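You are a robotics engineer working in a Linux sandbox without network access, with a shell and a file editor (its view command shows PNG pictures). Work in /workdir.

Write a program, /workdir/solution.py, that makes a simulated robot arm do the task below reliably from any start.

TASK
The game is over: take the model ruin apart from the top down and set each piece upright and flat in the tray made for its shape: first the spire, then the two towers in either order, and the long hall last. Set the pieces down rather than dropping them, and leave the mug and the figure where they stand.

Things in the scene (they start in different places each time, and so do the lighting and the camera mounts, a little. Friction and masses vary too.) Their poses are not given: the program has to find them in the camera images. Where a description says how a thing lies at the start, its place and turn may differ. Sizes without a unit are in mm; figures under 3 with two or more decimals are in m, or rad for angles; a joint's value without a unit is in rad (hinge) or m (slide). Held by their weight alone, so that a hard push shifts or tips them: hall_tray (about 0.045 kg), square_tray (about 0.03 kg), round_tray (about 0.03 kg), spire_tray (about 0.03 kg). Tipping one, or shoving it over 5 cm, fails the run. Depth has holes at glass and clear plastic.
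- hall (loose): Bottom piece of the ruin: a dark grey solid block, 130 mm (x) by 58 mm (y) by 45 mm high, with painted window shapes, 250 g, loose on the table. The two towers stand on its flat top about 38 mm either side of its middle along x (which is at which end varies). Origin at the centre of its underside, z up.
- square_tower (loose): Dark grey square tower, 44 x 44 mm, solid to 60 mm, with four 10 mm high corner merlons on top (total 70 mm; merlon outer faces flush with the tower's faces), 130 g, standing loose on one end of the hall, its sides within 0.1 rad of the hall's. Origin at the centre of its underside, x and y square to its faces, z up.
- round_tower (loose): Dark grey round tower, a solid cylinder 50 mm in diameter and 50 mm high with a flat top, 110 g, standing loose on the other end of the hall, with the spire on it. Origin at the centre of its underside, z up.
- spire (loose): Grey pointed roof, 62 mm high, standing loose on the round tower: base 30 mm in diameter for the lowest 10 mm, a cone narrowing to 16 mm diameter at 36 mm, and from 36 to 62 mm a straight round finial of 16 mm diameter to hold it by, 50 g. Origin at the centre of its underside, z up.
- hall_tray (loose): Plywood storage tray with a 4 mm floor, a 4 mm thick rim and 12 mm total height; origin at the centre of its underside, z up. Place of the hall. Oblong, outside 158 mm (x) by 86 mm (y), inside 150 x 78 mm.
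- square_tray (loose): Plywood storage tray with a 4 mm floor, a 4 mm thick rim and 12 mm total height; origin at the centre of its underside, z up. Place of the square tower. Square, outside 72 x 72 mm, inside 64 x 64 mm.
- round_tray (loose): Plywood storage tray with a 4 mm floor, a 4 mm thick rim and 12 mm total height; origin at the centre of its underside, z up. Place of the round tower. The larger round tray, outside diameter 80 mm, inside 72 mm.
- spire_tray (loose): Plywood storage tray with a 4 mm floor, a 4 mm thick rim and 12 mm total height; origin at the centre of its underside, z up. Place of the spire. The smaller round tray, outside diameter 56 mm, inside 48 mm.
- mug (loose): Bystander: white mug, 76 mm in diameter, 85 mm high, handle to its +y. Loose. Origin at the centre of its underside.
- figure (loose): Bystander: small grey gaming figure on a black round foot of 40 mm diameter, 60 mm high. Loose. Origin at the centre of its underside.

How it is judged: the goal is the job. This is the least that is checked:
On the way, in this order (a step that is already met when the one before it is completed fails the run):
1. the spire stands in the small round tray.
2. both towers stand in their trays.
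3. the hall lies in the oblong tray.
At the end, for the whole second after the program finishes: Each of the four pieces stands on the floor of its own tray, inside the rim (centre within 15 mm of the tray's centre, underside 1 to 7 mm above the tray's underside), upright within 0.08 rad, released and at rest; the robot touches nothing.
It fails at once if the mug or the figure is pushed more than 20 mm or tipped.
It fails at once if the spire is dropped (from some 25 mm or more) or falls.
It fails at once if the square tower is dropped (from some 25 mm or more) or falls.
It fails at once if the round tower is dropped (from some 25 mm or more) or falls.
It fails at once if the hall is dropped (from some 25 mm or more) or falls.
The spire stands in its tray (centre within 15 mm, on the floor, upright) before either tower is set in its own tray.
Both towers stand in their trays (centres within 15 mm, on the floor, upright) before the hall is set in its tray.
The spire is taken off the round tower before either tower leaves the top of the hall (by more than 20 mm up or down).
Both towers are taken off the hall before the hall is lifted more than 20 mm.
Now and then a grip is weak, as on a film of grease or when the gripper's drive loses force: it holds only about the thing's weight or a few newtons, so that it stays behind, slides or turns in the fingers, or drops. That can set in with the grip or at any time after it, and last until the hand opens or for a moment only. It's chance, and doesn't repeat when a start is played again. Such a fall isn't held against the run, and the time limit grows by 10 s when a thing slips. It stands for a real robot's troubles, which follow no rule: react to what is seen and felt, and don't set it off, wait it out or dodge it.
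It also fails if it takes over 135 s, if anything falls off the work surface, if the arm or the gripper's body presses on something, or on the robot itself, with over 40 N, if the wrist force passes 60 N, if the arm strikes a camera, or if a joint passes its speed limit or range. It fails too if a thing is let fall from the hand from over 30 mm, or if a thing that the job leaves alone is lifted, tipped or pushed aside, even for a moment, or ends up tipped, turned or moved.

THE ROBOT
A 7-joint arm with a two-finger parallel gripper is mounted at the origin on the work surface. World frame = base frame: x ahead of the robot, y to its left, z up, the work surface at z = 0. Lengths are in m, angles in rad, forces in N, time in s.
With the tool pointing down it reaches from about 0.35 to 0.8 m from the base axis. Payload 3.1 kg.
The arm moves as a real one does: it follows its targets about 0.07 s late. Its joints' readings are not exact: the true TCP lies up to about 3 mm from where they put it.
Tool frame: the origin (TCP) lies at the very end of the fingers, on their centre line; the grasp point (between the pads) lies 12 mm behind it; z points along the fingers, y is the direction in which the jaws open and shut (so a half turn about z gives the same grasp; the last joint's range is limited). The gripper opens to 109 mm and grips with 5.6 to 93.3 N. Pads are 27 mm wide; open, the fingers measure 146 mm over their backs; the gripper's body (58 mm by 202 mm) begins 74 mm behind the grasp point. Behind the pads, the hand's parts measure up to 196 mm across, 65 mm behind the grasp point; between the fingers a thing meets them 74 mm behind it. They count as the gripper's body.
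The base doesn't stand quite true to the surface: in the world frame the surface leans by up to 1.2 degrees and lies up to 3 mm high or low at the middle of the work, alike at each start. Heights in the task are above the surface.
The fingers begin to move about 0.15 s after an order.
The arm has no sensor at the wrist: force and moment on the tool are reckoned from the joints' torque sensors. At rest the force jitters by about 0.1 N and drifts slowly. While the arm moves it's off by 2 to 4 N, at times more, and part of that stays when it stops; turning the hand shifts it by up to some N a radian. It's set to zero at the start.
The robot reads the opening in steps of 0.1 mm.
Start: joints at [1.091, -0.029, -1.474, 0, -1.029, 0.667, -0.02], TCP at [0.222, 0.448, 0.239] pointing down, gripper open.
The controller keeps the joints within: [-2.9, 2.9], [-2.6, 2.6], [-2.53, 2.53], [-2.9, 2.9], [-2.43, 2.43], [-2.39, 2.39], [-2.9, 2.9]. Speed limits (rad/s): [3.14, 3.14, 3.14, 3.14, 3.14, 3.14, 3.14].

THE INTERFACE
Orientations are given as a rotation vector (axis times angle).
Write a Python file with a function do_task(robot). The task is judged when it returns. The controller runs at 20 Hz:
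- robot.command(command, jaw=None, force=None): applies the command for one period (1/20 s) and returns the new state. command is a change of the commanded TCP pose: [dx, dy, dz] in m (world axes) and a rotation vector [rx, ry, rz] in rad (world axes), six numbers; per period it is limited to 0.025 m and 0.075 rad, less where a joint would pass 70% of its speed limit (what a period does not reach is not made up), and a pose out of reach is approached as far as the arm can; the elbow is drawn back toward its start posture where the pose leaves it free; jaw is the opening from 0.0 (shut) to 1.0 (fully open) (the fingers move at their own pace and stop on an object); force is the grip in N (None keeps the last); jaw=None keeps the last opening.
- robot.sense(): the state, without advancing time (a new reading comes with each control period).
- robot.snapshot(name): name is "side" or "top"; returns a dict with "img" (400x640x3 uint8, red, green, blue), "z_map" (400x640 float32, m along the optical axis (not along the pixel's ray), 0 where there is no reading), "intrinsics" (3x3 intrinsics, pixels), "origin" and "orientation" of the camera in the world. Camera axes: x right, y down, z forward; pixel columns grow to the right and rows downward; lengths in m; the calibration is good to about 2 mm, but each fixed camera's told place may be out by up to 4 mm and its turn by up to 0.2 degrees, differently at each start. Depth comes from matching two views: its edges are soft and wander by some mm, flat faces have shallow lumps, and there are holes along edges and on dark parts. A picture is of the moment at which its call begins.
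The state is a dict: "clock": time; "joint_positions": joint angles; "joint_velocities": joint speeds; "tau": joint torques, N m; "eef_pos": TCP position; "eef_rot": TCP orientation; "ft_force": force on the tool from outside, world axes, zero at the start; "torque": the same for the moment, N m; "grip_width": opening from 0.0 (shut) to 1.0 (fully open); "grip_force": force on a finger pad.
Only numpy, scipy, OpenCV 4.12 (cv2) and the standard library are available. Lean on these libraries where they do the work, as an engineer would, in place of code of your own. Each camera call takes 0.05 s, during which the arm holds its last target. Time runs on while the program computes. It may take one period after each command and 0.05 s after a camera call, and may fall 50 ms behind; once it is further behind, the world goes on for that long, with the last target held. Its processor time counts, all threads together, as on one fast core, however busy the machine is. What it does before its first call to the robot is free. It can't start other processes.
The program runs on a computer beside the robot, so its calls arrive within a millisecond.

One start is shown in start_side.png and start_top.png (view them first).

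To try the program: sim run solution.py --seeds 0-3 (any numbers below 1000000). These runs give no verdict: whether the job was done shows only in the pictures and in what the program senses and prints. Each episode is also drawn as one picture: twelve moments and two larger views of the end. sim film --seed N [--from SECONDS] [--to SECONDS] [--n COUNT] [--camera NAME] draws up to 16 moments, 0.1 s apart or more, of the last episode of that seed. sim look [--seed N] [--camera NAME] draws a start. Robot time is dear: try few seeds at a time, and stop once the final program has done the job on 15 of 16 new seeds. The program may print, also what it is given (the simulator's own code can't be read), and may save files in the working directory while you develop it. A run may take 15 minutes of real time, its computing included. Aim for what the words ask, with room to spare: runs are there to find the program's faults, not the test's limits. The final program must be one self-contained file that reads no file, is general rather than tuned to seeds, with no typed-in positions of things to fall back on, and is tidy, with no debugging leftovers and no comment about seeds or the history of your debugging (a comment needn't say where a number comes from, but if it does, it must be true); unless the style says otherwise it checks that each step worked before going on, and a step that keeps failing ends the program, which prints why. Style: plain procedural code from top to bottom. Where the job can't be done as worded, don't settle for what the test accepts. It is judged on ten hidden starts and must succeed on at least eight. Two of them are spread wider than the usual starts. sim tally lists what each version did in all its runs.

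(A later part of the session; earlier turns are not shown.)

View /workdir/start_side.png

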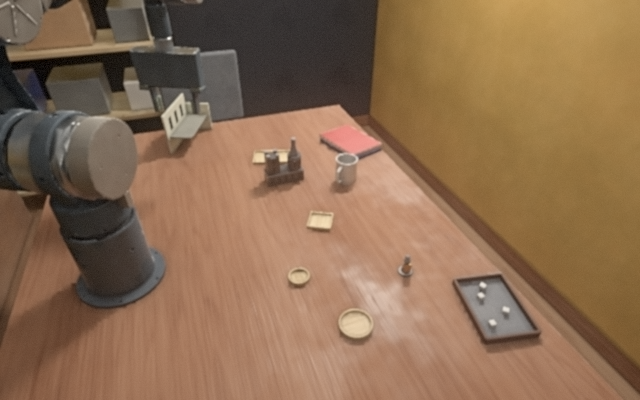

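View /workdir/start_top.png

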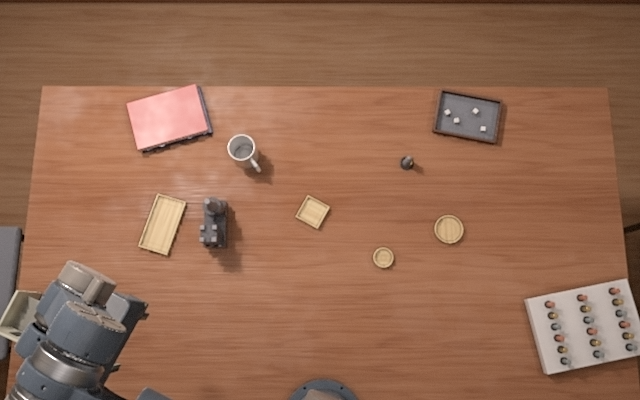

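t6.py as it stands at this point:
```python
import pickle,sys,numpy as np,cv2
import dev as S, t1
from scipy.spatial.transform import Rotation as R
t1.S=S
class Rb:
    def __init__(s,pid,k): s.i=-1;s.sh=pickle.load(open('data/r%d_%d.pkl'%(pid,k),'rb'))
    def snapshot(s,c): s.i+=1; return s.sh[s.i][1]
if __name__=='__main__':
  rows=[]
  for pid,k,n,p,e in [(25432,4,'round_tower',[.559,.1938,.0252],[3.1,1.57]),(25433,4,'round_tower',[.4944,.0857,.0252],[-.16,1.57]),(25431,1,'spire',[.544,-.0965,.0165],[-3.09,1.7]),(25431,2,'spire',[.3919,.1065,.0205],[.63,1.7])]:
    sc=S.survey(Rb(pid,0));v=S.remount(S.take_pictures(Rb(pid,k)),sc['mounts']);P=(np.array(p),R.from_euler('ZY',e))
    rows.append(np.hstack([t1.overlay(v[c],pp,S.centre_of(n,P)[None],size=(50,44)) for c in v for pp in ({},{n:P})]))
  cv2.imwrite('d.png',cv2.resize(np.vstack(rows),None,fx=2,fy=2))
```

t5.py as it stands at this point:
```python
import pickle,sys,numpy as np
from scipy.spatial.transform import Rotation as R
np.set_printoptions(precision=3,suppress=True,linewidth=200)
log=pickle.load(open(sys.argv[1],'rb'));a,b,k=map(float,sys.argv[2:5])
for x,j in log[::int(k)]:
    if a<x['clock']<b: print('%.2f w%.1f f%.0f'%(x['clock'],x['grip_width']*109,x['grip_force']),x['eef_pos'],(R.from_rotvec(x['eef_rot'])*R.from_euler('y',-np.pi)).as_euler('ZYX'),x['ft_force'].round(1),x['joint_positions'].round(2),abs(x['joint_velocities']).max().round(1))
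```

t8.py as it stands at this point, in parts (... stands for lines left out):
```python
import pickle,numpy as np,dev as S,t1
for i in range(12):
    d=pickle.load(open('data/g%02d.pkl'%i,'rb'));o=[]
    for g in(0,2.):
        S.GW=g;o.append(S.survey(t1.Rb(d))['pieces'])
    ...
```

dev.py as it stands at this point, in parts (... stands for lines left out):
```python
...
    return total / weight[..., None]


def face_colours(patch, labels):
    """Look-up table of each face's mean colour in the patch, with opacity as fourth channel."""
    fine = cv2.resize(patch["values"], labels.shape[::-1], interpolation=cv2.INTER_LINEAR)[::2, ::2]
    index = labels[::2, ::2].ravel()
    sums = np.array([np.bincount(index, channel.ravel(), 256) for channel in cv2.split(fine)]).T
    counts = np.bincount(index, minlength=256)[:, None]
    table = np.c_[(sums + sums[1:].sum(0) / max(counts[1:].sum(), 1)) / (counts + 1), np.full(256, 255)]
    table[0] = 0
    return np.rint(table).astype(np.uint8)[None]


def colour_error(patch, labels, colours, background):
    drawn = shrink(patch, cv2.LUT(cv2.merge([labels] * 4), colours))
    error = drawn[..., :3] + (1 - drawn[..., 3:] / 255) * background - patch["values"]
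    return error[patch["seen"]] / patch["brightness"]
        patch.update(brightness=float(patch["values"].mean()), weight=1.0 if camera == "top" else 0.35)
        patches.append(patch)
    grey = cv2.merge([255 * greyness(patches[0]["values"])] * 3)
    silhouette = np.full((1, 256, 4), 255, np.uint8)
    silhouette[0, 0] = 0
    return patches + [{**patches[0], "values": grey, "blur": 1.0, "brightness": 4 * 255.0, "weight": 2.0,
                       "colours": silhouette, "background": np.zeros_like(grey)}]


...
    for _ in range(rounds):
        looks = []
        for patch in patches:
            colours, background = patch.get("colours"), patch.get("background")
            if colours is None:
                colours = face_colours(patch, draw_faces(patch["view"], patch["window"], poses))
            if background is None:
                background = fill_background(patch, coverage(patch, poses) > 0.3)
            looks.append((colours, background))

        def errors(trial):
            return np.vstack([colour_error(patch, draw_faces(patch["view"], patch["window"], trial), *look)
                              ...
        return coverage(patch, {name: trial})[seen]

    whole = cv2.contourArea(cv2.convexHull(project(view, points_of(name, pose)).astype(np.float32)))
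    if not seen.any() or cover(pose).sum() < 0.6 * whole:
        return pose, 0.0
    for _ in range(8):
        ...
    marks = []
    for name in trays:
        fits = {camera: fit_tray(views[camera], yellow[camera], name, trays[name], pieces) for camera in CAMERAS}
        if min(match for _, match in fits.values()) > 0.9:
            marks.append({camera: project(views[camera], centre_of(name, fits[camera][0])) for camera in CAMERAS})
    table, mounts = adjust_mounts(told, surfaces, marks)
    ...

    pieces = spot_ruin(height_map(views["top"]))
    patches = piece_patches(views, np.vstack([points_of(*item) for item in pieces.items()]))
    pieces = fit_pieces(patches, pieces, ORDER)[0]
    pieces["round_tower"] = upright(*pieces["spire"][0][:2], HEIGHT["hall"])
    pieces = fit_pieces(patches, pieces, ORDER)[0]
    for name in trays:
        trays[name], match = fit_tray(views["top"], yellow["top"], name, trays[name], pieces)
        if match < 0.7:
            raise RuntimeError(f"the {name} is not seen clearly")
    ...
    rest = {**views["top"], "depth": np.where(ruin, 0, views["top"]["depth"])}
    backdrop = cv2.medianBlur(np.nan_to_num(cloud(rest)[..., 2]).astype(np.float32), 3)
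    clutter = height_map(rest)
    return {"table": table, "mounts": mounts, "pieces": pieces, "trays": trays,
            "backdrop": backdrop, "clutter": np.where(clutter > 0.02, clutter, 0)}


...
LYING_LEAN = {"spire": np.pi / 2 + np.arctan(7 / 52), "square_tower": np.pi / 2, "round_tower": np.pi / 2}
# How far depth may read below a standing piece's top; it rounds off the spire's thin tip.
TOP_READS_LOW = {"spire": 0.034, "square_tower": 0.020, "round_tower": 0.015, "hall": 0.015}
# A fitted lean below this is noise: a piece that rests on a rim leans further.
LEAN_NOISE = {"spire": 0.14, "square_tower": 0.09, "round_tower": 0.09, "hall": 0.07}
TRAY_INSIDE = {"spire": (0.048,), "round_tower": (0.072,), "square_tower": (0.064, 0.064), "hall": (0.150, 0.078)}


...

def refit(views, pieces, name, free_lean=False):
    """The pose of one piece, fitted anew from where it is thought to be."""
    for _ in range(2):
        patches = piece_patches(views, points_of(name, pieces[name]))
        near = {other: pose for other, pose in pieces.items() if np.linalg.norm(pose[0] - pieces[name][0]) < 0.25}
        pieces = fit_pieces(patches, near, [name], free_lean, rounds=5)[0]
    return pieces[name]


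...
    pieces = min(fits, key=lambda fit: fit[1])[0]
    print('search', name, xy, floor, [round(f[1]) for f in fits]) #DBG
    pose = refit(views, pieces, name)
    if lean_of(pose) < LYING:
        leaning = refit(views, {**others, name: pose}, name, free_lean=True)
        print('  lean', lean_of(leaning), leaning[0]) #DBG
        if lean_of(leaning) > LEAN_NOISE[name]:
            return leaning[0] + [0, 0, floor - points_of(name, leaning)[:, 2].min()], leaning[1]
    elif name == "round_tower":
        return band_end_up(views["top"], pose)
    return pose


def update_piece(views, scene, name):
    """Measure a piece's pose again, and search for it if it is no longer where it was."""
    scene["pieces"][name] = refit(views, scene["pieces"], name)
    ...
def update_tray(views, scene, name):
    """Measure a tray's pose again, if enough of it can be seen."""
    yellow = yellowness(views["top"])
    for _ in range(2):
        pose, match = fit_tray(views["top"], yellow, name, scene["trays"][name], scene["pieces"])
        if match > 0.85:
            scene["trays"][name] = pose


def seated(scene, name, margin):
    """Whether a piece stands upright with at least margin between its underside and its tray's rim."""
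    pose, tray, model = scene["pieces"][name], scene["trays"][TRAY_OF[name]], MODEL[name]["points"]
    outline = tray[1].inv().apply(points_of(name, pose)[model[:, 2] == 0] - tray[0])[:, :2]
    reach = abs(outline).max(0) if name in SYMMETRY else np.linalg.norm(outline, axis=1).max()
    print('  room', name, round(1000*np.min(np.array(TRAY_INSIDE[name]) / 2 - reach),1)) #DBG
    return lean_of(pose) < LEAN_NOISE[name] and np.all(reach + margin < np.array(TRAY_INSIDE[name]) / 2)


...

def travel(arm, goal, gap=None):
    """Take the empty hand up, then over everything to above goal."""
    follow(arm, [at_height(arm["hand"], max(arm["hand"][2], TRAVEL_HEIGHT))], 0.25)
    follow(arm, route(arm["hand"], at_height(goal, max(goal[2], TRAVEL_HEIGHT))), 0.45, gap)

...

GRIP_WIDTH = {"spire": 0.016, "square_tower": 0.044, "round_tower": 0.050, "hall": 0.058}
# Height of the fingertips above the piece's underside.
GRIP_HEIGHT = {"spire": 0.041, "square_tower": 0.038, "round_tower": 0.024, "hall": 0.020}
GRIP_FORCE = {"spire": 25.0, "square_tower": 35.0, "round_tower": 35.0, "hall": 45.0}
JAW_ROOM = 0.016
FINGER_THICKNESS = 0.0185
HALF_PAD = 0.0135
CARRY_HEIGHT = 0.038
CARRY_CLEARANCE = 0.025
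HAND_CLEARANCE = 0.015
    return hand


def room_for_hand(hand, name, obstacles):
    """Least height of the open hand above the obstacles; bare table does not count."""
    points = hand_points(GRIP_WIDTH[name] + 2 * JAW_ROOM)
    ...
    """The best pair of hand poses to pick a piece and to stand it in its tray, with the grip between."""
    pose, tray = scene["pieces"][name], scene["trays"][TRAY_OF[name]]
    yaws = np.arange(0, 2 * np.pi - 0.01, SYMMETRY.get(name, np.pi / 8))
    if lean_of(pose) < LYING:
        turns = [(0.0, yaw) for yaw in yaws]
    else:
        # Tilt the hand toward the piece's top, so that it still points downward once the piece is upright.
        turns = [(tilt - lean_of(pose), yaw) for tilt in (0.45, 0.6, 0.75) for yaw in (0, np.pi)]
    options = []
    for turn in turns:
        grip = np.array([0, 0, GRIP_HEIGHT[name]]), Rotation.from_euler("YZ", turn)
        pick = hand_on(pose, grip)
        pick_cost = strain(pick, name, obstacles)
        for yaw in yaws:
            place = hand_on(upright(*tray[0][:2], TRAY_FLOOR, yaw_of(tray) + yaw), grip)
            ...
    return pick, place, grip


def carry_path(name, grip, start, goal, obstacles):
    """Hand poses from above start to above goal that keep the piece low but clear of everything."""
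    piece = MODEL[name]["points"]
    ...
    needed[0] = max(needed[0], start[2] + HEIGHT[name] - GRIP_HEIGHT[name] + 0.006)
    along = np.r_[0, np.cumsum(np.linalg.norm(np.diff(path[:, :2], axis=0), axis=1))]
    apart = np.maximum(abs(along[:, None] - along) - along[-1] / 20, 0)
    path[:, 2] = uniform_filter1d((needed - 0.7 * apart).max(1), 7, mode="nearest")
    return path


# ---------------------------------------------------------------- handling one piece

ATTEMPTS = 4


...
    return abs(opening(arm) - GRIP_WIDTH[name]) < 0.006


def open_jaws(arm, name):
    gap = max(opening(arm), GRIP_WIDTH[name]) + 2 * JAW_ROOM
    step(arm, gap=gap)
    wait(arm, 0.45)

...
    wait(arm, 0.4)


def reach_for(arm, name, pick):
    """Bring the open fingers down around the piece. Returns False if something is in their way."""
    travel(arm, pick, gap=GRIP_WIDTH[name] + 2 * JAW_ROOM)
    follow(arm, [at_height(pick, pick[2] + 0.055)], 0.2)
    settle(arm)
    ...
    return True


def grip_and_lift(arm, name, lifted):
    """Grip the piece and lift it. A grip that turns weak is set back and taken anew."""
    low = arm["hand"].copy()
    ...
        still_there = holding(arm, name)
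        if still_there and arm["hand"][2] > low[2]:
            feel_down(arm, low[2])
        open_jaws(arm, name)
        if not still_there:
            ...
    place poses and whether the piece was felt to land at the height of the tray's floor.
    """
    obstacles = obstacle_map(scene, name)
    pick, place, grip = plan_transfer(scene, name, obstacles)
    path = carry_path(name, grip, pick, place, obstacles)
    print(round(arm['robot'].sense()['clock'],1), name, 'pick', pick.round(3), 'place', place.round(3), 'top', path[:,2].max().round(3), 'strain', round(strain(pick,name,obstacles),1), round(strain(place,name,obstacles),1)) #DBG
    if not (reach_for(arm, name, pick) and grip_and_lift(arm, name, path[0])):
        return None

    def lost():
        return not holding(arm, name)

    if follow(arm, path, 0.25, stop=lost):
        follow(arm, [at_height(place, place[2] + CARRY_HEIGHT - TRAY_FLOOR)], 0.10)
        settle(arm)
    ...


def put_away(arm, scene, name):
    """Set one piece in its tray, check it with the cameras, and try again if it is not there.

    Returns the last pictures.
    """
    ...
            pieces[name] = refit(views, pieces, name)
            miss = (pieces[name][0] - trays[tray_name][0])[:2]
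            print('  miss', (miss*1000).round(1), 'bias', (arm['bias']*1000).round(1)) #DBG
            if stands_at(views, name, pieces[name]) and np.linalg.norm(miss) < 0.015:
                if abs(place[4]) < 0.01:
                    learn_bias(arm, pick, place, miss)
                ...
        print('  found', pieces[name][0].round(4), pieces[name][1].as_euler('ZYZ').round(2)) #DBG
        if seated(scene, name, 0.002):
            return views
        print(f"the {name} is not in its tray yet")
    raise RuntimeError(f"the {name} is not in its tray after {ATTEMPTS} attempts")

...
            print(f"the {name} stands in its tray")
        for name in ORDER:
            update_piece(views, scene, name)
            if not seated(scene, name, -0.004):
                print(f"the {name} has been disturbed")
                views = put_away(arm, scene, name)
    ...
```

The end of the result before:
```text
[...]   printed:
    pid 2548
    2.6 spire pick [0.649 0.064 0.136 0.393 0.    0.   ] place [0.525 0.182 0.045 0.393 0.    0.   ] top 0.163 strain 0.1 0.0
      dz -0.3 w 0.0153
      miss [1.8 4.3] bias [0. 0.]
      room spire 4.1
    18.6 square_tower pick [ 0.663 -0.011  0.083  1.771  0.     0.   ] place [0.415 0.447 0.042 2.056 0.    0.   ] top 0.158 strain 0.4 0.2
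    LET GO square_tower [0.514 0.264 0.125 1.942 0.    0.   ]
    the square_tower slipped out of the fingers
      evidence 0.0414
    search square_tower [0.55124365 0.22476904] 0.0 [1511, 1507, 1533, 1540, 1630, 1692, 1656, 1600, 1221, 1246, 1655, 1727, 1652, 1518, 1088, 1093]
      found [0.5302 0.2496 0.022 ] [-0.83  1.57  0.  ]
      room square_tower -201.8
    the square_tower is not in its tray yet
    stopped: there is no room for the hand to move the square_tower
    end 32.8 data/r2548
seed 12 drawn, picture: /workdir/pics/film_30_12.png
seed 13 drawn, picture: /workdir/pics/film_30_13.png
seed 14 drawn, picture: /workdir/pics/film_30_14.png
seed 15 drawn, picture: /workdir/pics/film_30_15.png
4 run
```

```bash
cd /workdir; cat > t9.py <<'E'
from t6 import *
import itertools
rows=[]
cases=[(2543,2,'square_tower'),(2543,3,'square_tower'),(2543,5,'round_tower'),(2545,2,'spire'),(2545,3,'spire'),(2545,6,'round_tower'),(2545,7,'round_tower'),(2547,3,'square_tower'),(2547,4,'square_tower'),(2547,5,'round_tower'),(2547,6,'round_tower'),(2547,7,'round_tower')]
pp=S.piece_patches
for pid,k,n in cases:
    sc=S.survey(Rb(pid,0));v=S.remount(S.take_pictures(Rb(pid,k)),sc['mounts']);tr=sc['trays'][S.TRAY_OF[n]]
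    o=[]
    for g in (3,2):
        S.piece_patches=lambda *a:pp(*a)[:g]
        P=S.refit(v,{n:S.upright(*tr[0][:2],.004,S.yaw_of(tr))},n);Q=S.refit(v,{n:P},n,True)
        o+=[((P[0]-tr[0])[:2]*1000).round(1),Q[1].apply([0,0,1])[:2].round(2),round(Q[0][2]*1000)]
    S.piece_patches=pp
    print(pid,k,n,*o)
    pa=S.cut_patch(v['top'],S.centre_of(n,P)[None],v['top']['image'],1,28);g=cv2.resize(np.uint8(S.greyness(pa['values'])*255),(224,200))
    rows.append(np.hstack([t1.overlay(v['top'],{},S.centre_of(n,P)[None],size=(56,50)),cv2.merge([g]*3),t1.overlay(v['side'],{},S.centre_of(n,P)[None],size=(56,50))]))
cv2.imwrite('d.png',np.vstack([np.hstack(rows[k:k+3]) for k in range(0,12,3)]))
T=[]
for i in (2,3,7,9):
    d=pickle.load(open('data/g%02d.pkl'%i,'rb'));sc=S.survey(t1.Rb(d));v=S.remount(S.take_pictures(t1.Rb(d)),sc['mounts']);P=sc['pieces'];c=S.centre_of('hall',P['hall'])[None]+[0,0,.04]
    pa=S.cut_patch(v['top'],c,v['top']['image'],1,40);g=cv2.resize(np.uint8(S.greyness(pa['values'])*255),(320,320))
    T.append(np.vstack([t1.overlay(v['top'],P,c,size=(80,80)),cv2.merge([g]*3)]))
cv2.imwrite('e.png',np.hstack(T))
E
OMP_NUM_THREADS=1 python3 t9.py; python3 t5.py data/r2547.log 114.5 115.8 1 | cut -c1-50
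```

View /workdir/d.png

View /workdir/e.png

```text
2543 2 square_tower [-12.   9.] [-0.   -0.01] 8 [ 2.  -9.6] [-0.03  0.09] -5
2543 3 square_tower [-2.   0.7] [ 0.02 -0.07] 8 [-2.1 -1.3] [0.02 0.06] 14
2543 5 round_tower [4.1 6.4] [-0.    0.07] 7 [3.9 6.8] [-0.03  0.  ] 7
2545 2 spire [1.9 2.7] [-0.15 -0.02] 2 [0.4 3.3] [ 0.02 -0.1 ] 0
2545 3 spire [-6.  -1.2] [-0.04 -0.01] 1 [-6.2  0.2] [ 0.01 -0.01] 0
2545 6 round_tower [4.1 7.6] [-0.15 -0.22] 2 [4.2 7.3] [-0.    0.07] 0
2545 7 round_tower [0.8 4. ] [-0.09 -0.2 ] 14 [0.4 3.4] [0.08 0.13] 6
2547 3 square_tower [2.4 0. ] [-0.11  0.02] 12 [0.6 0.2] [0.15 0.17] 9
2547 4 square_tower [-5.5 -0.9] [-0.1   0.01] 8 [-7.9 -1. ] [0.04 0.01] 5
2547 5 round_tower [4.4 4.3] [-0.18  0.04] 9 [3.3 6. ] [ 0.06 -0.06] 3
2547 6 round_tower [-4.4  3.1] [-0.09  0.02] 8 [ 0.4 -0.8] [-0.   -0.02] 6
2547 7 round_tower [4.7 0.8] [0. 0.] 5 [4.7 1.3] [ 0.04 -0.02] 5
114.53 w49.3 f35 [ 0.512 -0.269  0.066] [-0.393 -0
114.58 w49.3 f35 [ 0.513 -0.269  0.065] [-0.392 -0
114.63 w49.3 f35 [ 0.514 -0.269  0.064] [-0.392 -0
114.68 w49.3 f35 [ 0.514 -0.27   0.064] [-0.392 -0
114.73 w49.3 f35 [ 0.514 -0.269  0.063] [-0.392  0
114.78 w49.5 f17 [ 0.514 -0.269  0.063] [-0.392  0
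114.83 w49.5 f12 [ 0.514 -0.27   0.064] [-0.393  0
114.88 w49.6 f11 [ 0.514 -0.27   0.064] [-0.393  0
114.93 w49.5 f11 [ 0.514 -0.27   0.064] [-0.393  0
114.98 w49.5 f11 [ 0.514 -0.27   0.065] [-0.393  0
115.03 w49.3 f11 [ 0.515 -0.27   0.065] [-0.393  0
115.08 w42.3 f0 [ 0.515 -0.27   0.065] [-0.393  0.
115.13 w22.1 f0 [ 0.515 -0.27   0.065] [-0.393  0.
115.18 w7.7 f0 [ 0.515 -0.27   0.065] [-0.393  0.0
115.23 w2.7 f0 [ 0.515 -0.27   0.065] [-0.393  0.0
115.28 w0.9 f0 [ 0.515 -0.27   0.065] [-0.393  0.0
115.33 w0.5 f0 [ 0.515 -0.27   0.065] [-0.393  0.0
115.38 w0.5 f0 [ 0.515 -0.27   0.065] [-0.393  0.0
115.43 w0.5 f0 [ 0.515 -0.27   0.065] [-0.393  0.0
115.48 w0.5 f0 [ 0.515 -0.27   0.065] [-0.393  0.0
115.53 w0.5 f0 [ 0.515 -0.27   0.065] [-0.393  0.0
115.58 w0.5 f0 [ 0.515 -0.27   0.065] [-0.393  0.0
115.63 w0.5 f0 [ 0.515 -0.27   0.065] [-0.393  0.0
115.68 w0.5 f0 [ 0.515 -0.27   0.065] [-0.393  0.0
115.73 w0.5 f0 [ 0.515 -0.27   0.065] [-0.393  0.0
115.78 w4.8 f0 [ 0.515 -0.27   0.065] [-0.393  0.0
```

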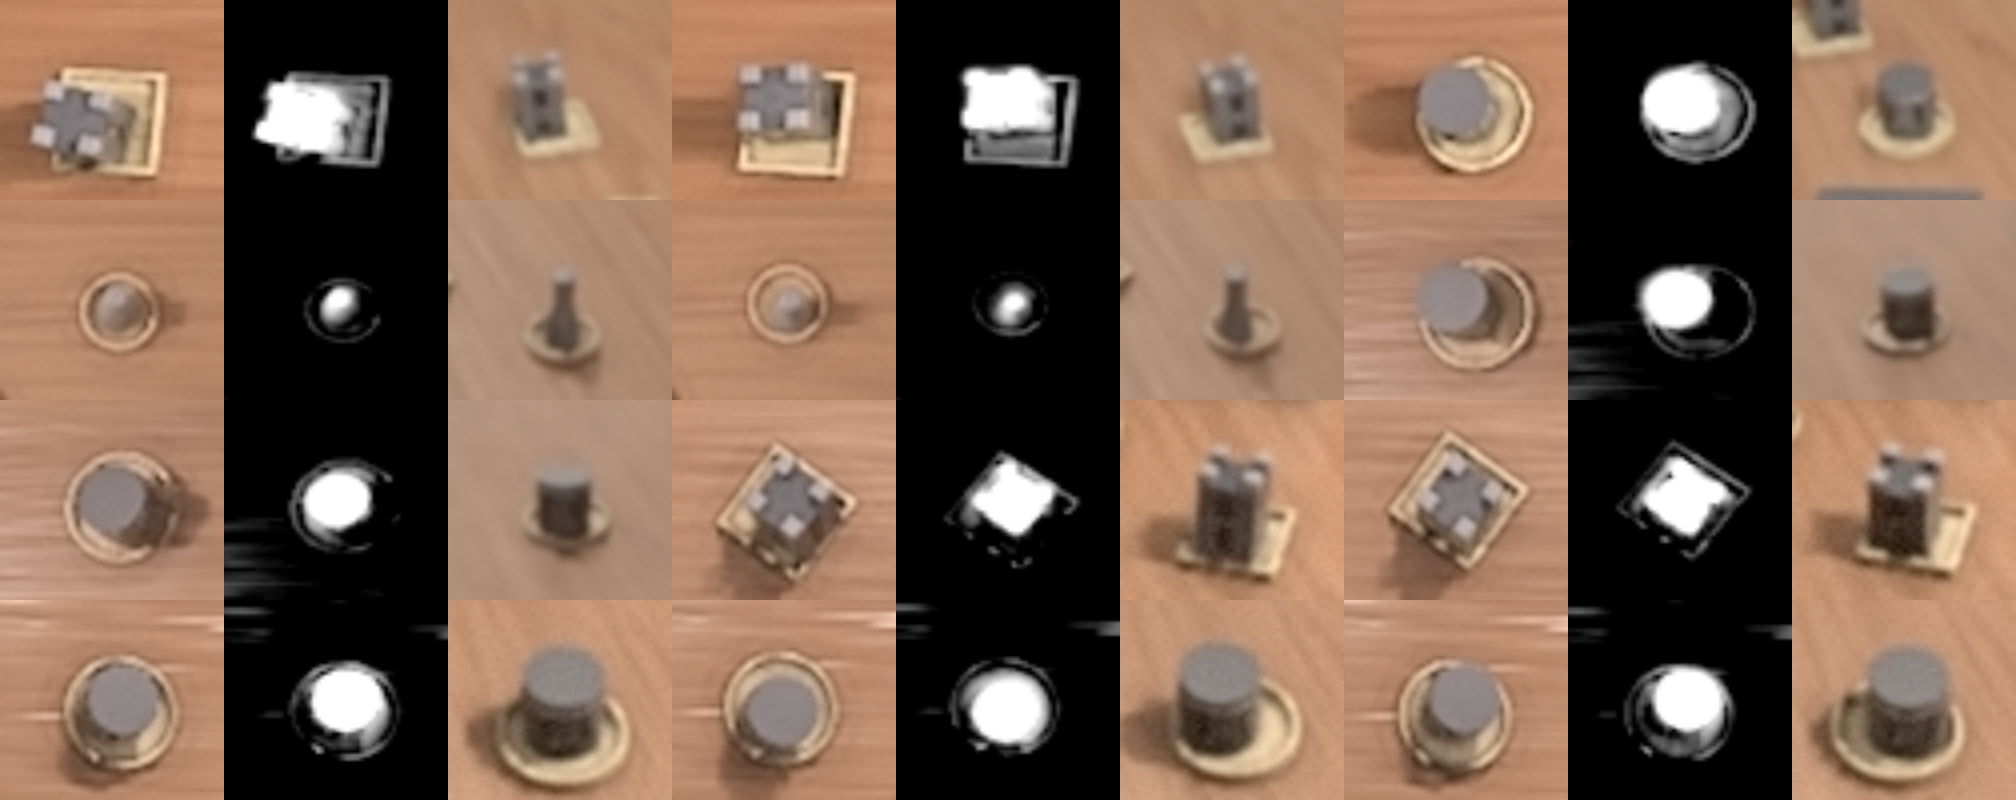

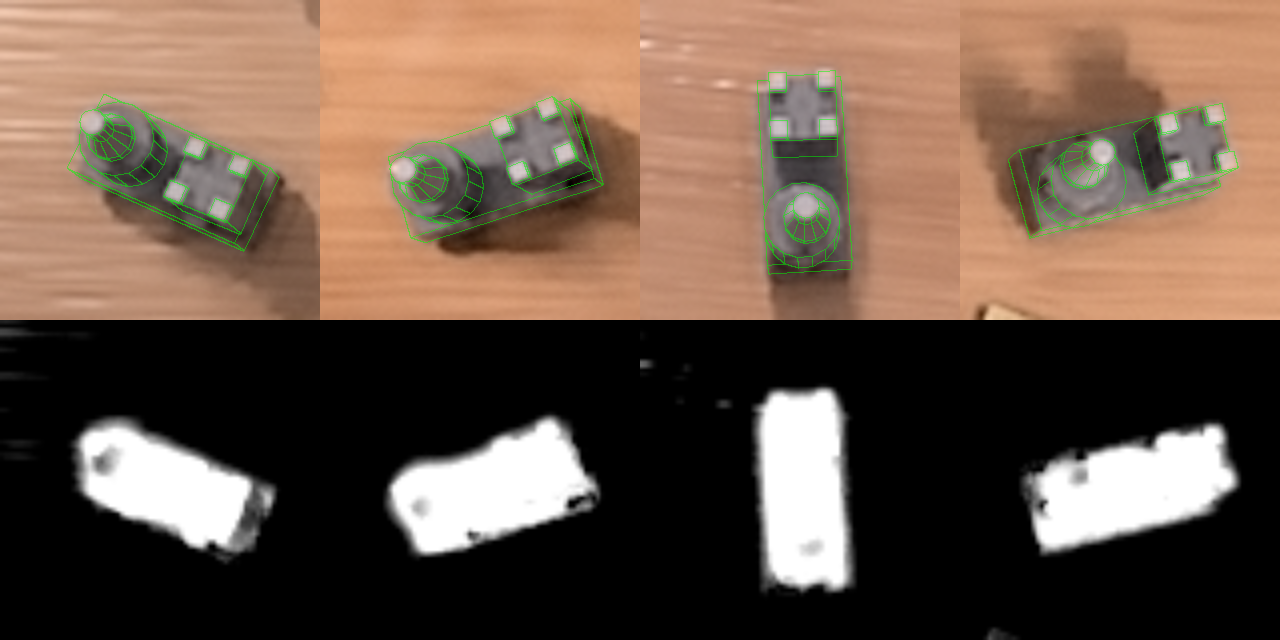

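```bash
cd /workdir; python3 - <<'E'
s=open('dev.py').read()
def rep(a,b,n=1):
    global s
    assert s.count(a)>=1,a
    s=s.replace(a,b)
# grey patch: only upward faces are forced grey
rep('''    silhouette = np.full((1, 256, 4), 255, np.uint8)
    silhouette[0, 0] = 0
''','')
rep('"colours": silhouette, "background"','"grey_tops": True, "background"')
rep('''            colours, background = patch.get("colours"), patch.get("background")
            if colours is None:
                colours = face_colours(patch, draw_faces(patch["view"], patch["window"], poses))
            if background is None:
                background = fill_background(patch, coverage(patch, poses) > 0.3)
            looks.append((colours, background))
''','''            background = patch.get("background")
            if background is None:
                background = fill_background(patch, coverage(patch, poses) > 0.3)
            looks.append((face_colours(patch, poses), background))
''')
rep('''def face_colours(patch, labels):
    """Look-up table of each face's mean colour in the patch, with opacity as fourth channel."""
''','''def face_colours(patch, poses):
    """Look-up table of each face's mean colour in the patch, with opacity as fourth channel."""
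    labels = draw_faces(patch["view"], patch["window"], poses)
''')
rep('''    table[0] = 0
    return np.rint''','''    table[0] = 0
    if patch.get("grey_tops"):
        # Upward faces must look grey; walls pick up the table's colour.
        normals = np.vstack([pose[1].apply(MODEL[name]["normals"]) for name, pose in poses.items()])
        table[1 + np.flatnonzero(normals[:, 2] > 0.6 * np.linalg.norm(normals, axis=1))] = 255
    return np.rint''')
rep('''    pieces = fit_pieces(patches, pieces, ORDER)[0]
    pieces["round_tower"] = upright(*pieces["spire"][0][:2], HEIGHT["hall"])
    pieces = fit_pieces(patches, pieces, ORDER)[0]
''','''    for _ in range(2):
        pieces = fit_pieces(patches, pieces, ("spire", "square_tower", "hall"))[0]
        # Little of the round tower shows while the spire is on it.
        pieces["round_tower"] = upright(*pieces["spire"][0][:2], HEIGHT["hall"])
''')
a=s.index('    if lean_of(pose) < LYING:\n        leaning');b=s.index('def update_piece')
s=s[:a]+'''    if lean_of(pose) < LYING:
        # It may be propped on a rim. The fitted lean is rough, so it only guides the jaws' direction.
        leaning = refit(views, {**others, name: pose}, name, free_lean=True)
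        scene["slant"][name] = leaning[1].apply([0, 0, 1])[:2]
        print('  slant', scene["slant"][name].round(2)) #DBG
    elif name == "round_tower":
        return band_end_up(views["top"], pose)
    return pose


'''+s[b:]
rep('''# A fitted lean below this is noise: a piece that rests on a rim leans further.
LEAN_NOISE = {"spire": 0.14, "square_tower": 0.09, "round_tower": 0.09, "hall": 0.07}
''','')
rep('"trays": trays,\n','"trays": trays, "slant": {},\n')
rep('''def seated(scene, name, margin):
    """Whether a piece stands upright with at least margin between its underside and its tray's rim."""''','''def seated(scene, name):
    """Whether a piece is seen standing inside its tray's rim, allowing for the error of the fit."""''')
rep('lean_of(pose) < LEAN_NOISE[name] and np.all(reach + margin < np','lean_of(pose) < LYING and np.all(reach - 0.003 < np')
rep('seated(scene, name, -0.004)','seated(scene, name)')
a=s.index('            if stands_at(views, name, pieces[name]) and np');b=s.index('        print(f"the {name} is not in its tray yet")')
s=s[:a]+'''            if on_floor and stands_at(views, name, pieces[name]) and seated(scene, name):
                if abs(place[4]) < 0.01:
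                    learn_bias(arm, pick, place, miss)
                return views
        pieces[name] = search_piece(views, scene, name)
        update_tray(views, scene, tray_name)
        print('  found', pieces[name][0].round(4), pieces[name][1].as_euler('ZYZ').round(2), trays[tray_name][0].round(4)) #DBG
'''+s[b:]
rep('is not in its tray yet','is not surely on the floor of its tray')
rep('''    """Set one piece in its tray, check it with the cameras, and try again if it is not there.
''','''    """Set one piece in its tray, and try again until the floor was felt and the cameras agree.
''')
rep('ATTEMPTS = 4','ATTEMPTS = 5')
rep('cover(pose).sum() < 0.6 * whole','cover(pose).sum() < 0.3 * whole')
rep('if min(match for _, match in fits.values()) > 0.9:','if min(match for _, match in fits.values()) > 0.9:')
rep('"square_tower": 0.038','"square_tower": 0.042');rep('CARRY_HEIGHT = 0.038','CARRY_HEIGHT = 0.043')
rep('follow(arm, path, 0.25, stop=lost)','follow(arm, path, 0.22, stop=lost)')
rep('needed - 0.7 * apart','needed - 1.0 * apart')
# planning with a fallback for tight spots
rep('JAW_ROOM = 0.016\n','# Room between each open pad and the piece: as a rule, and in a tight spot.\nJAW_ROOM = (0.016, 0.007)\n')
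a=s.index('def room_for_hand');b=s.index('def carry_path')
s=s[:a]+'''def strain(hand, points, obstacles, solid):
    """Cost of a hand pose: little room, the last joint near its end, the wrist far out, in or aside.

    It is infinite if the hand would be inside something solid.
    """
    if room_under(hand, points, solid)[0] < -0.003:
        return np.inf
    twist = abs(hand[3] - bearing(hand))
    wrist = hand[:3] + hand_rotation(hand).apply([0, 0, 0.25])
    return (400 * max(HAND_CLEARANCE - room_under(hand, points, obstacles)[0], 0)
            + 0.2 * twist + 50 * max(twist - 2.1, 0)
            + 30 * max(abs(np.hypot(*wrist[:2]) - 0.57) - 0.15, 0)
            + 2 * abs(np.sin(hand[4]) * np.sin(twist)) + 2 * abs(hand[4]))


def grips_on(name, pose, yaws):
    """The hand's possible poses in a piece's frame."""
    if lean_of(pose) < LYING:
        turns = [(0.0, yaw) for yaw in yaws]
    else:
        # Tilt the hand toward the piece's top, so that it still points downward once the piece is upright.
        turns = [(tilt - lean_of(pose), yaw) for tilt in (0.45, 0.6, 0.75) for yaw in (0, np.pi)]
    shifts = (0, -0.03, 0.03) if name == "hall" else (0,)
    return [(np.array([shift, 0, GRIP_HEIGHT[name]]), Rotation.from_euler("YZ", turn))
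            for turn in turns for shift in shifts]


def plan_transfer(scene, name, obstacles):
    """The best hand poses to pick a piece and to stand it in its tray, the grip, and the jaws' gap."""
    pose, tray = scene["pieces"][name], scene["trays"][TRAY_OF[name]]
    slant = scene["slant"].pop(name, np.zeros(2))
    solid = np.maximum(scene["clutter"], tops_map(others_than(name, scene["pieces"]), 0))
    maps = [np.where(heights > 0, heights, -1) for heights in (obstacles, solid)]
    yaws = np.arange(0, 2 * np.pi - 0.01, SYMMETRY.get(name, np.pi / 8))
    options = []
    for room in JAW_ROOM:
        gap = GRIP_WIDTH[name] + 2 * room
        points = hand_points(gap)
        for grip in grips_on(name, pose, yaws):
            pick = hand_on(pose, grip)
            # Closing jaws straighten a slant along their own direction, but not one along the pads.
            pick_cost = (strain(pick, points, *maps) + 500 * (JAW_ROOM[0] - room) + 150 * abs(grip[0][0])
                         + 20 * abs(slant @ [np.cos(pick[3]), np.sin(pick[3])]))
            for yaw in yaws:
                place = hand_on(upright(*tray[0][:2], TRAY_FLOOR, yaw_of(tray) + yaw), grip)
                # The less the hand turns, the more of the cameras' error cancels between pick and place.
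                cost = pick_cost + strain(place, points, *maps) + abs(place[3] - pick[3])
                options.append((cost, pick, place, grip, gap))
    best = min(options, key=lambda option: option[0])
    print('  cost', round(best[0],1), best[3][0], best[4]) #DBG
    if np.isinf(best[0]):
        raise RuntimeError(f"there is no room for the hand to move the {name}")
    return best[1:]


'''+s[b:]
rep('''def open_jaws(arm, name):
    gap = max(opening(arm), GRIP_WIDTH[name]) + 2 * JAW_ROOM
''','''def open_jaws(arm, gap):
''')
rep('open_jaws(arm, name)','open_jaws(arm, gap)')
rep('def reach_for(arm, name, pick)','def reach_for(arm, name, pick, gap)');rep('gap=GRIP_WIDTH[name] + 2 * JAW_ROOM)','gap)')
rep('def grip_and_lift(arm, name, lifted)','def grip_and_lift(arm, name, lifted, gap)')
rep('reach_for(arm, name, pick) and grip_and_lift(arm, name, path[0])','reach_for(arm, name, pick, gap) and grip_and_lift(arm, name, path[0], gap)')
rep('pick, place, grip = plan','pick, place, grip, gap = plan')
rep(", 'strain', round(strain(pick,name,obstacles),1), round(strain(place,name,obstacles),1)","")
rep('''    follow(arm, [at_height(arm["hand"], max(arm["hand"][2], TRAVEL''','''    follow(arm, [at_height(arm["hand"], max(arm["hand"][2], TRAVEL''')
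open('dev.py','w').write(s)
E
cat > t8.py <<'E'
import pickle,numpy as np,dev as S,t1
pp=S.piece_patches
for i in range(12):
    d=pickle.load(open('data/g%02d.pkl'%i,'rb'));o=[]
    for g in(2,3):
        S.piece_patches=lambda *a:pp(*a)[:g];o.append(S.survey(t1.Rb(d))['pieces'])
    print(i,[((o[1][n][0]-o[0][n][0])[:2]*1000).round(1).tolist() for n in S.ORDER],[(o[g]['hall'][1].inv().apply(o[g]['square_tower'][0]-o[g]['hall'][0])[:2]*1000).round(1) for g in(0,1)])
E
export OMP_NUM_THREADS=1; python3 t8.py
cat > t10.py <<'E'
from t6 import *
import time
rows=[]
cases=[(2543,2,'square_tower'),(2543,3,'square_tower'),(2543,4,'round_tower'),(2543,5,'round_tower'),(2543,6,'hall'),(2545,1,'spire'),(2545,2,'spire'),(2545,3,'spire'),(2545,5,'round_tower'),(2545,6,'round_tower'),(2545,7,'round_tower'),(2547,2,'square_tower'),(2547,3,'square_tower'),(2547,4,'square_tower'),(2547,5,'round_tower'),(2547,6,'round_tower'),(2547,8,'hall'),(2548,2,'square_tower')]
for pid,k,n in cases:
    sc=S.survey(Rb(pid,0));v=S.remount(S.take_pictures(Rb(pid,k)),sc['mounts'])
    for m in S.ORDER[:S.ORDER.index(n)]:
        tr=sc['trays'][S.TRAY_OF[m]];sc['pieces'][m]=S.upright(*tr[0][:2],.004,S.yaw_of(tr));sc['pieces'][m]=S.refit(v,sc['pieces'],m)
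    print(pid,k);P=sc['pieces'][n]=S.search_piece(v,sc,n);tr=sc['trays'][S.TRAY_OF[n]];S.update_tray(v,sc,S.TRAY_OF[n]);t2=sc['trays'][S.TRAY_OF[n]]
    print('   =>',((P[0]-tr[0])*1000).round(1),P[1].apply([0,0,1]).round(2),'tray moved',((t2[0]-tr[0])*1000).round(1),round(S.yaw_of(t2)-S.yaw_of(tr),3))
    t=time.process_time()
    try: S.plan_transfer(sc,n,S.obstacle_map(sc,n))
    except RuntimeError as e: print(e)
    print('   plan t',round(time.process_time()-t,2))
    rows.append(np.hstack([t1.overlay(v[c],{n:P},S.centre_of(n,P)[None],size=(66,56)) for c in v]))
cv2.imwrite('d.png',cv2.resize(np.vstack([np.hstack(rows[k:k+3]) for k in range(0,18,3)]),None,fx=1.2,fy=1.2))
E
python3 t10.py | grep -v evidence
```

View /workdir/d.png

```text
0 [[0.1, -0.1], [0.1, -0.0], [0.1, -0.1], [0.4, -0.4]] [array([36.2, -1. ]), array([35.8, -0.8])]
1 [[0.1, 0.2], [0.1, 0.0], [0.1, 0.2], [-0.2, 0.7]] [array([37.2,  1.6]), array([37.9,  1.8])]
2 [[0.1, 0.0], [0.0, -0.6], [0.1, 0.0], [3.4, 3.5]] [array([34.3,  0.9]), array([39.3, -0.1])]
3 [[0.1, 0.1], [-0.0, -0.3], [0.1, 0.1], [1.0, 5.2]] [array([34.9,  4.5]), array([39.9,  1.6])]
4 [[0.0, 0.1], [0.0, -0.2], [0.0, 0.1], [0.1, 0.0]] [array([37.2, -0.4]), array([37.3, -0.2])]
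5 [[-0.0, 0.0], [0.0, -0.2], [-0.0, 0.0], [0.7, 0.7]] [array([38.4,  0.8]), array([38.8, -0.6])]
6 [[0.0, 0.0], [0.1, 0.1], [0.0, 0.0], [-0.2, -0.5]] [array([36.8, -0.4]), array([36.3, -0.1])]
7 [[0.0, 0.1], [0.1, -0.3], [0.0, 0.1], [5.1, 2.0]] [array([41.1,  0.6]), array([35.8, -1.6])]
8 [[0.1, -0.0], [-0.2, 0.0], [0.1, -0.0], [-0.5, 1.2]] [array([38.2,  2.7]), array([37.1,  1.7])]
9 [[-0.0, 0.1], [-0.1, 0.1], [-0.0, 0.1], [-1.5, -1.7]] [array([39.5, -2.3]), array([38.1, -0.6])]
10 [[-0.2, -0.4], [0.1, -0.5], [-0.2, -0.4], [-0.7, 1.0]] [array([35.4,  3.9]), array([36.6,  2.6])]
11 [[0.0, 0.1], [-0.1, -0.2], [0.0, 0.1], [0.4, -0.6]] [array([37.4, -0.8]), array([37. , -0.5])]
2543 2
search square_tower [0.50833368 0.47602602] 0.004 [1497, 1751, 1790, 1502, 1731, 1816, 1685, 1736, 1851, 1924, 1879, 1895, 1766, 1737, 1811, 1806]
  slant [ 0.06 -0.01]
   => [-13.4   8.7   4. ] [0. 0. 1.] tray moved [-6.7  1.1  0. ] -0.109
  cost 0.5 [0.    0.    0.042] 0.076
   plan t 0.01
2543 3
search square_tower [0.52052215 0.4677937 ] 0.004 [1485, 1496, 1787, 1541, 1707, 1708, 1804, 1720, 1794, 1843, 1626, 1781, 1868, 1651, 1861, 1958]
  slant [ 0.03 -0.05]
   => [-2.2  0.3  4. ] [0. 0. 1.] tray moved [0. 0. 0.] 0.0
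  cost 0.8 [0.    0.    0.042] 0.076
   plan t 0.01
2543 4
search round_tower [0.49166344 0.22904666] 0.0 [1093, 1195, 954, 844, 898, 1339, 1180, 1194, 948, 843, 897, 1339, 1172]
  band [114. 118. 119. 118. 116. 114. 114.]
  band [118. 135. 132. 112. 100. 108. 119.]
   => [-53.6 -70.8  25.2] [0.46 0.89 0.  ] tray moved [0.6 0.7 0. ] 0.0
  cost 4.9 [0.    0.    0.024] 0.082
   plan t 0.03
2543 5
search round_tower [0.53766527 0.28432315] 0.004 [1012, 1086, 1044, 1030, 1019, 1068, 1120, 1084, 1045, 1026, 1020, 1073, 1118]
  slant [0.01 0.2 ]
   => [3.8 6.1 4. ] [0. 0. 1.] tray moved [0.  0.2 0. ] 0.0
  cost 0.3 [0.    0.    0.024] 0.082
   plan t 0.07
2543 6
search hall [ 0.4335495  -0.04456371] 0.0 [4418, 6415, 7138, 6327, 4207, 2440, 2112, 2429]
  slant [ 0.05 -0.04]
   => [ 31.4 105.8   0. ] [0. 0. 1.] tray moved [0.4 0.2 0. ] -0.003
  cost 1.6 [0.   0.   0.02] 0.09
   plan t 0.01
2545 1
search spire [ 0.42332417 -0.2465754 ] 0.0 [660, 863, 904, 842, 720, 674, 711, 1002, 948, 831, 480, 426, 572]
   => [-205.4 -217.5   16.5] [ 0.4  -0.91 -0.13] tray moved [ 0.1 -0.2  0. ] 0.0
  cost 15.3 [0.    0.    0.041] 0.048
   plan t 0.03
2545 2
search spire [ 0.62165439 -0.00791247] 0.004 [436, 633, 696, 723, 743, 753, 720, 769, 781, 714, 665, 669, 631]
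  slant [ 0.   -0.12]
   => [0.4 2.3 4. ] [0. 0. 1.] tray moved [-0.1  0.1  0. ] 0.0
  cost 0.0 [0.    0.    0.041] 0.048
   plan t 0.08
2545 3
search spire [ 0.61378286 -0.01132889] 0.004 [374, 556, 588, 635, 675, 668, 642, 717, 740, 658, 617, 603, 563]
  slant [ 0.03 -0.03]
   => [-7.3 -1.7  4. ] [0. 0. 1.] tray moved [2.2 1.  0. ] 0.0
  cost 0.3 [0.    0.    0.041] 0.048
   plan t 0.07
2545 5
search round_tower [0.48961907 0.12457211] 0.004 [926, 1045, 996, 1068, 684, 673, 969, 1047, 995, 1073, 688, 677, 971]
  band [104. 114. 126. 127. 113. 100. 122.]
  band [111. 112. 110. 108. 102.  98.  96.]
   => [ -71.  -280.8   29.2] [-0.35  0.94  0.  ] tray moved [0.1 0.1 0. ] 0.0
  cost 5.9 [0.    0.    0.024] 0.082
   plan t 0.03
2545 6
search round_tower [0.5728132  0.38682585] 0.004 [572, 762, 884, 707, 685, 824, 778, 766, 887, 709, 683, 821, 781]
  slant [-0.    0.07]
   => [3.8 6.8 4. ] [0. 0. 1.] tray moved [-0.9 -0.7  0. ] 0.0
  cost 0.3 [0.    0.    0.024] 0.082
   plan t 0.07
2545 7
search round_tower [0.5688275  0.38008157] 0.004 [706, 855, 1004, 868, 865, 999, 842, 854, 1005, 866, 865, 1002, 842]
  slant [0.09 0.16]
   => [0.1 2.2 4. ] [0. 0. 1.] tray moved [0. 0. 0.] 0.0
  cost 0.8 [0.    0.    0.024] 0.082
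   plan t 0.07
2547 2
search square_tower [0.47408443 0.17654173] 0.0 [2323, 2171, 2174, 2432, 2320, 2510, 2395, 1980, 1662, 2051, 2291, 2560, 2471, 2006, 1689, 1871]
   => [-86.4 179.9  22. ] [-0.51  0.86  0.  ] tray moved [ 0.1 -0.1  0. ] 0.002
  cost 20.3 [0.    0.    0.042] 0.057999999999999996
   plan t 0.01
2547 3
search square_tower [ 0.57654457 -0.02854073] 0.004 [1537, 1379, 1229, 1233, 1877, 1612, 1570, 1821, 1724, 1821, 1962, 1781, 1742, 1809, 1767, 1735]
  slant [0.14 0.16]
   => [1.1 0.1 4. ] [0. 0. 1.] tray moved [0. 0. 0.] 0.0
  cost 0.5 [0.    0.    0.042] 0.076
   plan t 0.01
2547 4
search square_tower [ 0.57023972 -0.02718963] 0.004 [1656, 1370, 1221, 1218, 1860, 1723, 1682, 1892, 1703, 1786, 1927, 1836, 1745, 1822, 1738, 1687]
  slant [0.04 0.03]
   => [-7.4 -0.6  4. ] [0. 0. 1.] tray moved [0. 0. 0.] 0.0
  cost 0.5 [0.    0.    0.042] 0.076
   plan t 0.01
2547 5
search round_tower [ 0.51466228 -0.26696236] 0.004 [913, 1165, 1097, 1074, 1144, 1100, 1066, 1166, 1099, 1074, 1145, 1099, 1060]
  slant [ 0.03 -0.06]
   => [3.5 5.5 4. ] [0. 0. 1.] tray moved [0. 0. 0.] 0.0
  cost 0.4 [0.    0.    0.024] 0.082
   plan t 0.06
2547 6
search round_tower [ 0.50436929 -0.26648341] 0.004 [959, 1171, 1130, 1086, 1190, 1101, 1062, 1168, 1127, 1087, 1193, 1101, 1062]
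  slant [-0.01 -0.05]
   => [-6.   5.1  4. ] [0. 0. 1.] tray moved [0. 0. 0.] 0.0
  cost 0.3 [0.    0.    0.024] 0.082
   plan t 0.09
2547 8
search hall [0.44854613 0.13595013] 0.0 [6881, 6607, 4822, 3454, 2311, 2457, 4340, 5770]
  slant [-0.06 -0.01]
   => [ 43.1 580.1  -0. ] [0. 0. 1.] tray moved [ 0.1 -0.1  0. ] 0.0
  cost 10.9 [-0.03  0.    0.02] 0.07200000000000001
   plan t 0.01
2548 2
search square_tower [0.55124365 0.22476904] 0.0 [1365, 1312, 1281, 1343, 1344, 1375, 1487, 1440, 953, 965, 1469, 1545, 1516, 1342, 784, 787]
   => [ 115.2 -197.9   22. ] [ 0.67 -0.75  0.  ] tray moved [0.3 0.  0. ] 0.005
  cost inf [0.    0.    0.042] 0.076
there is no room for the hand to move the square_tower
   plan t 0.01
```

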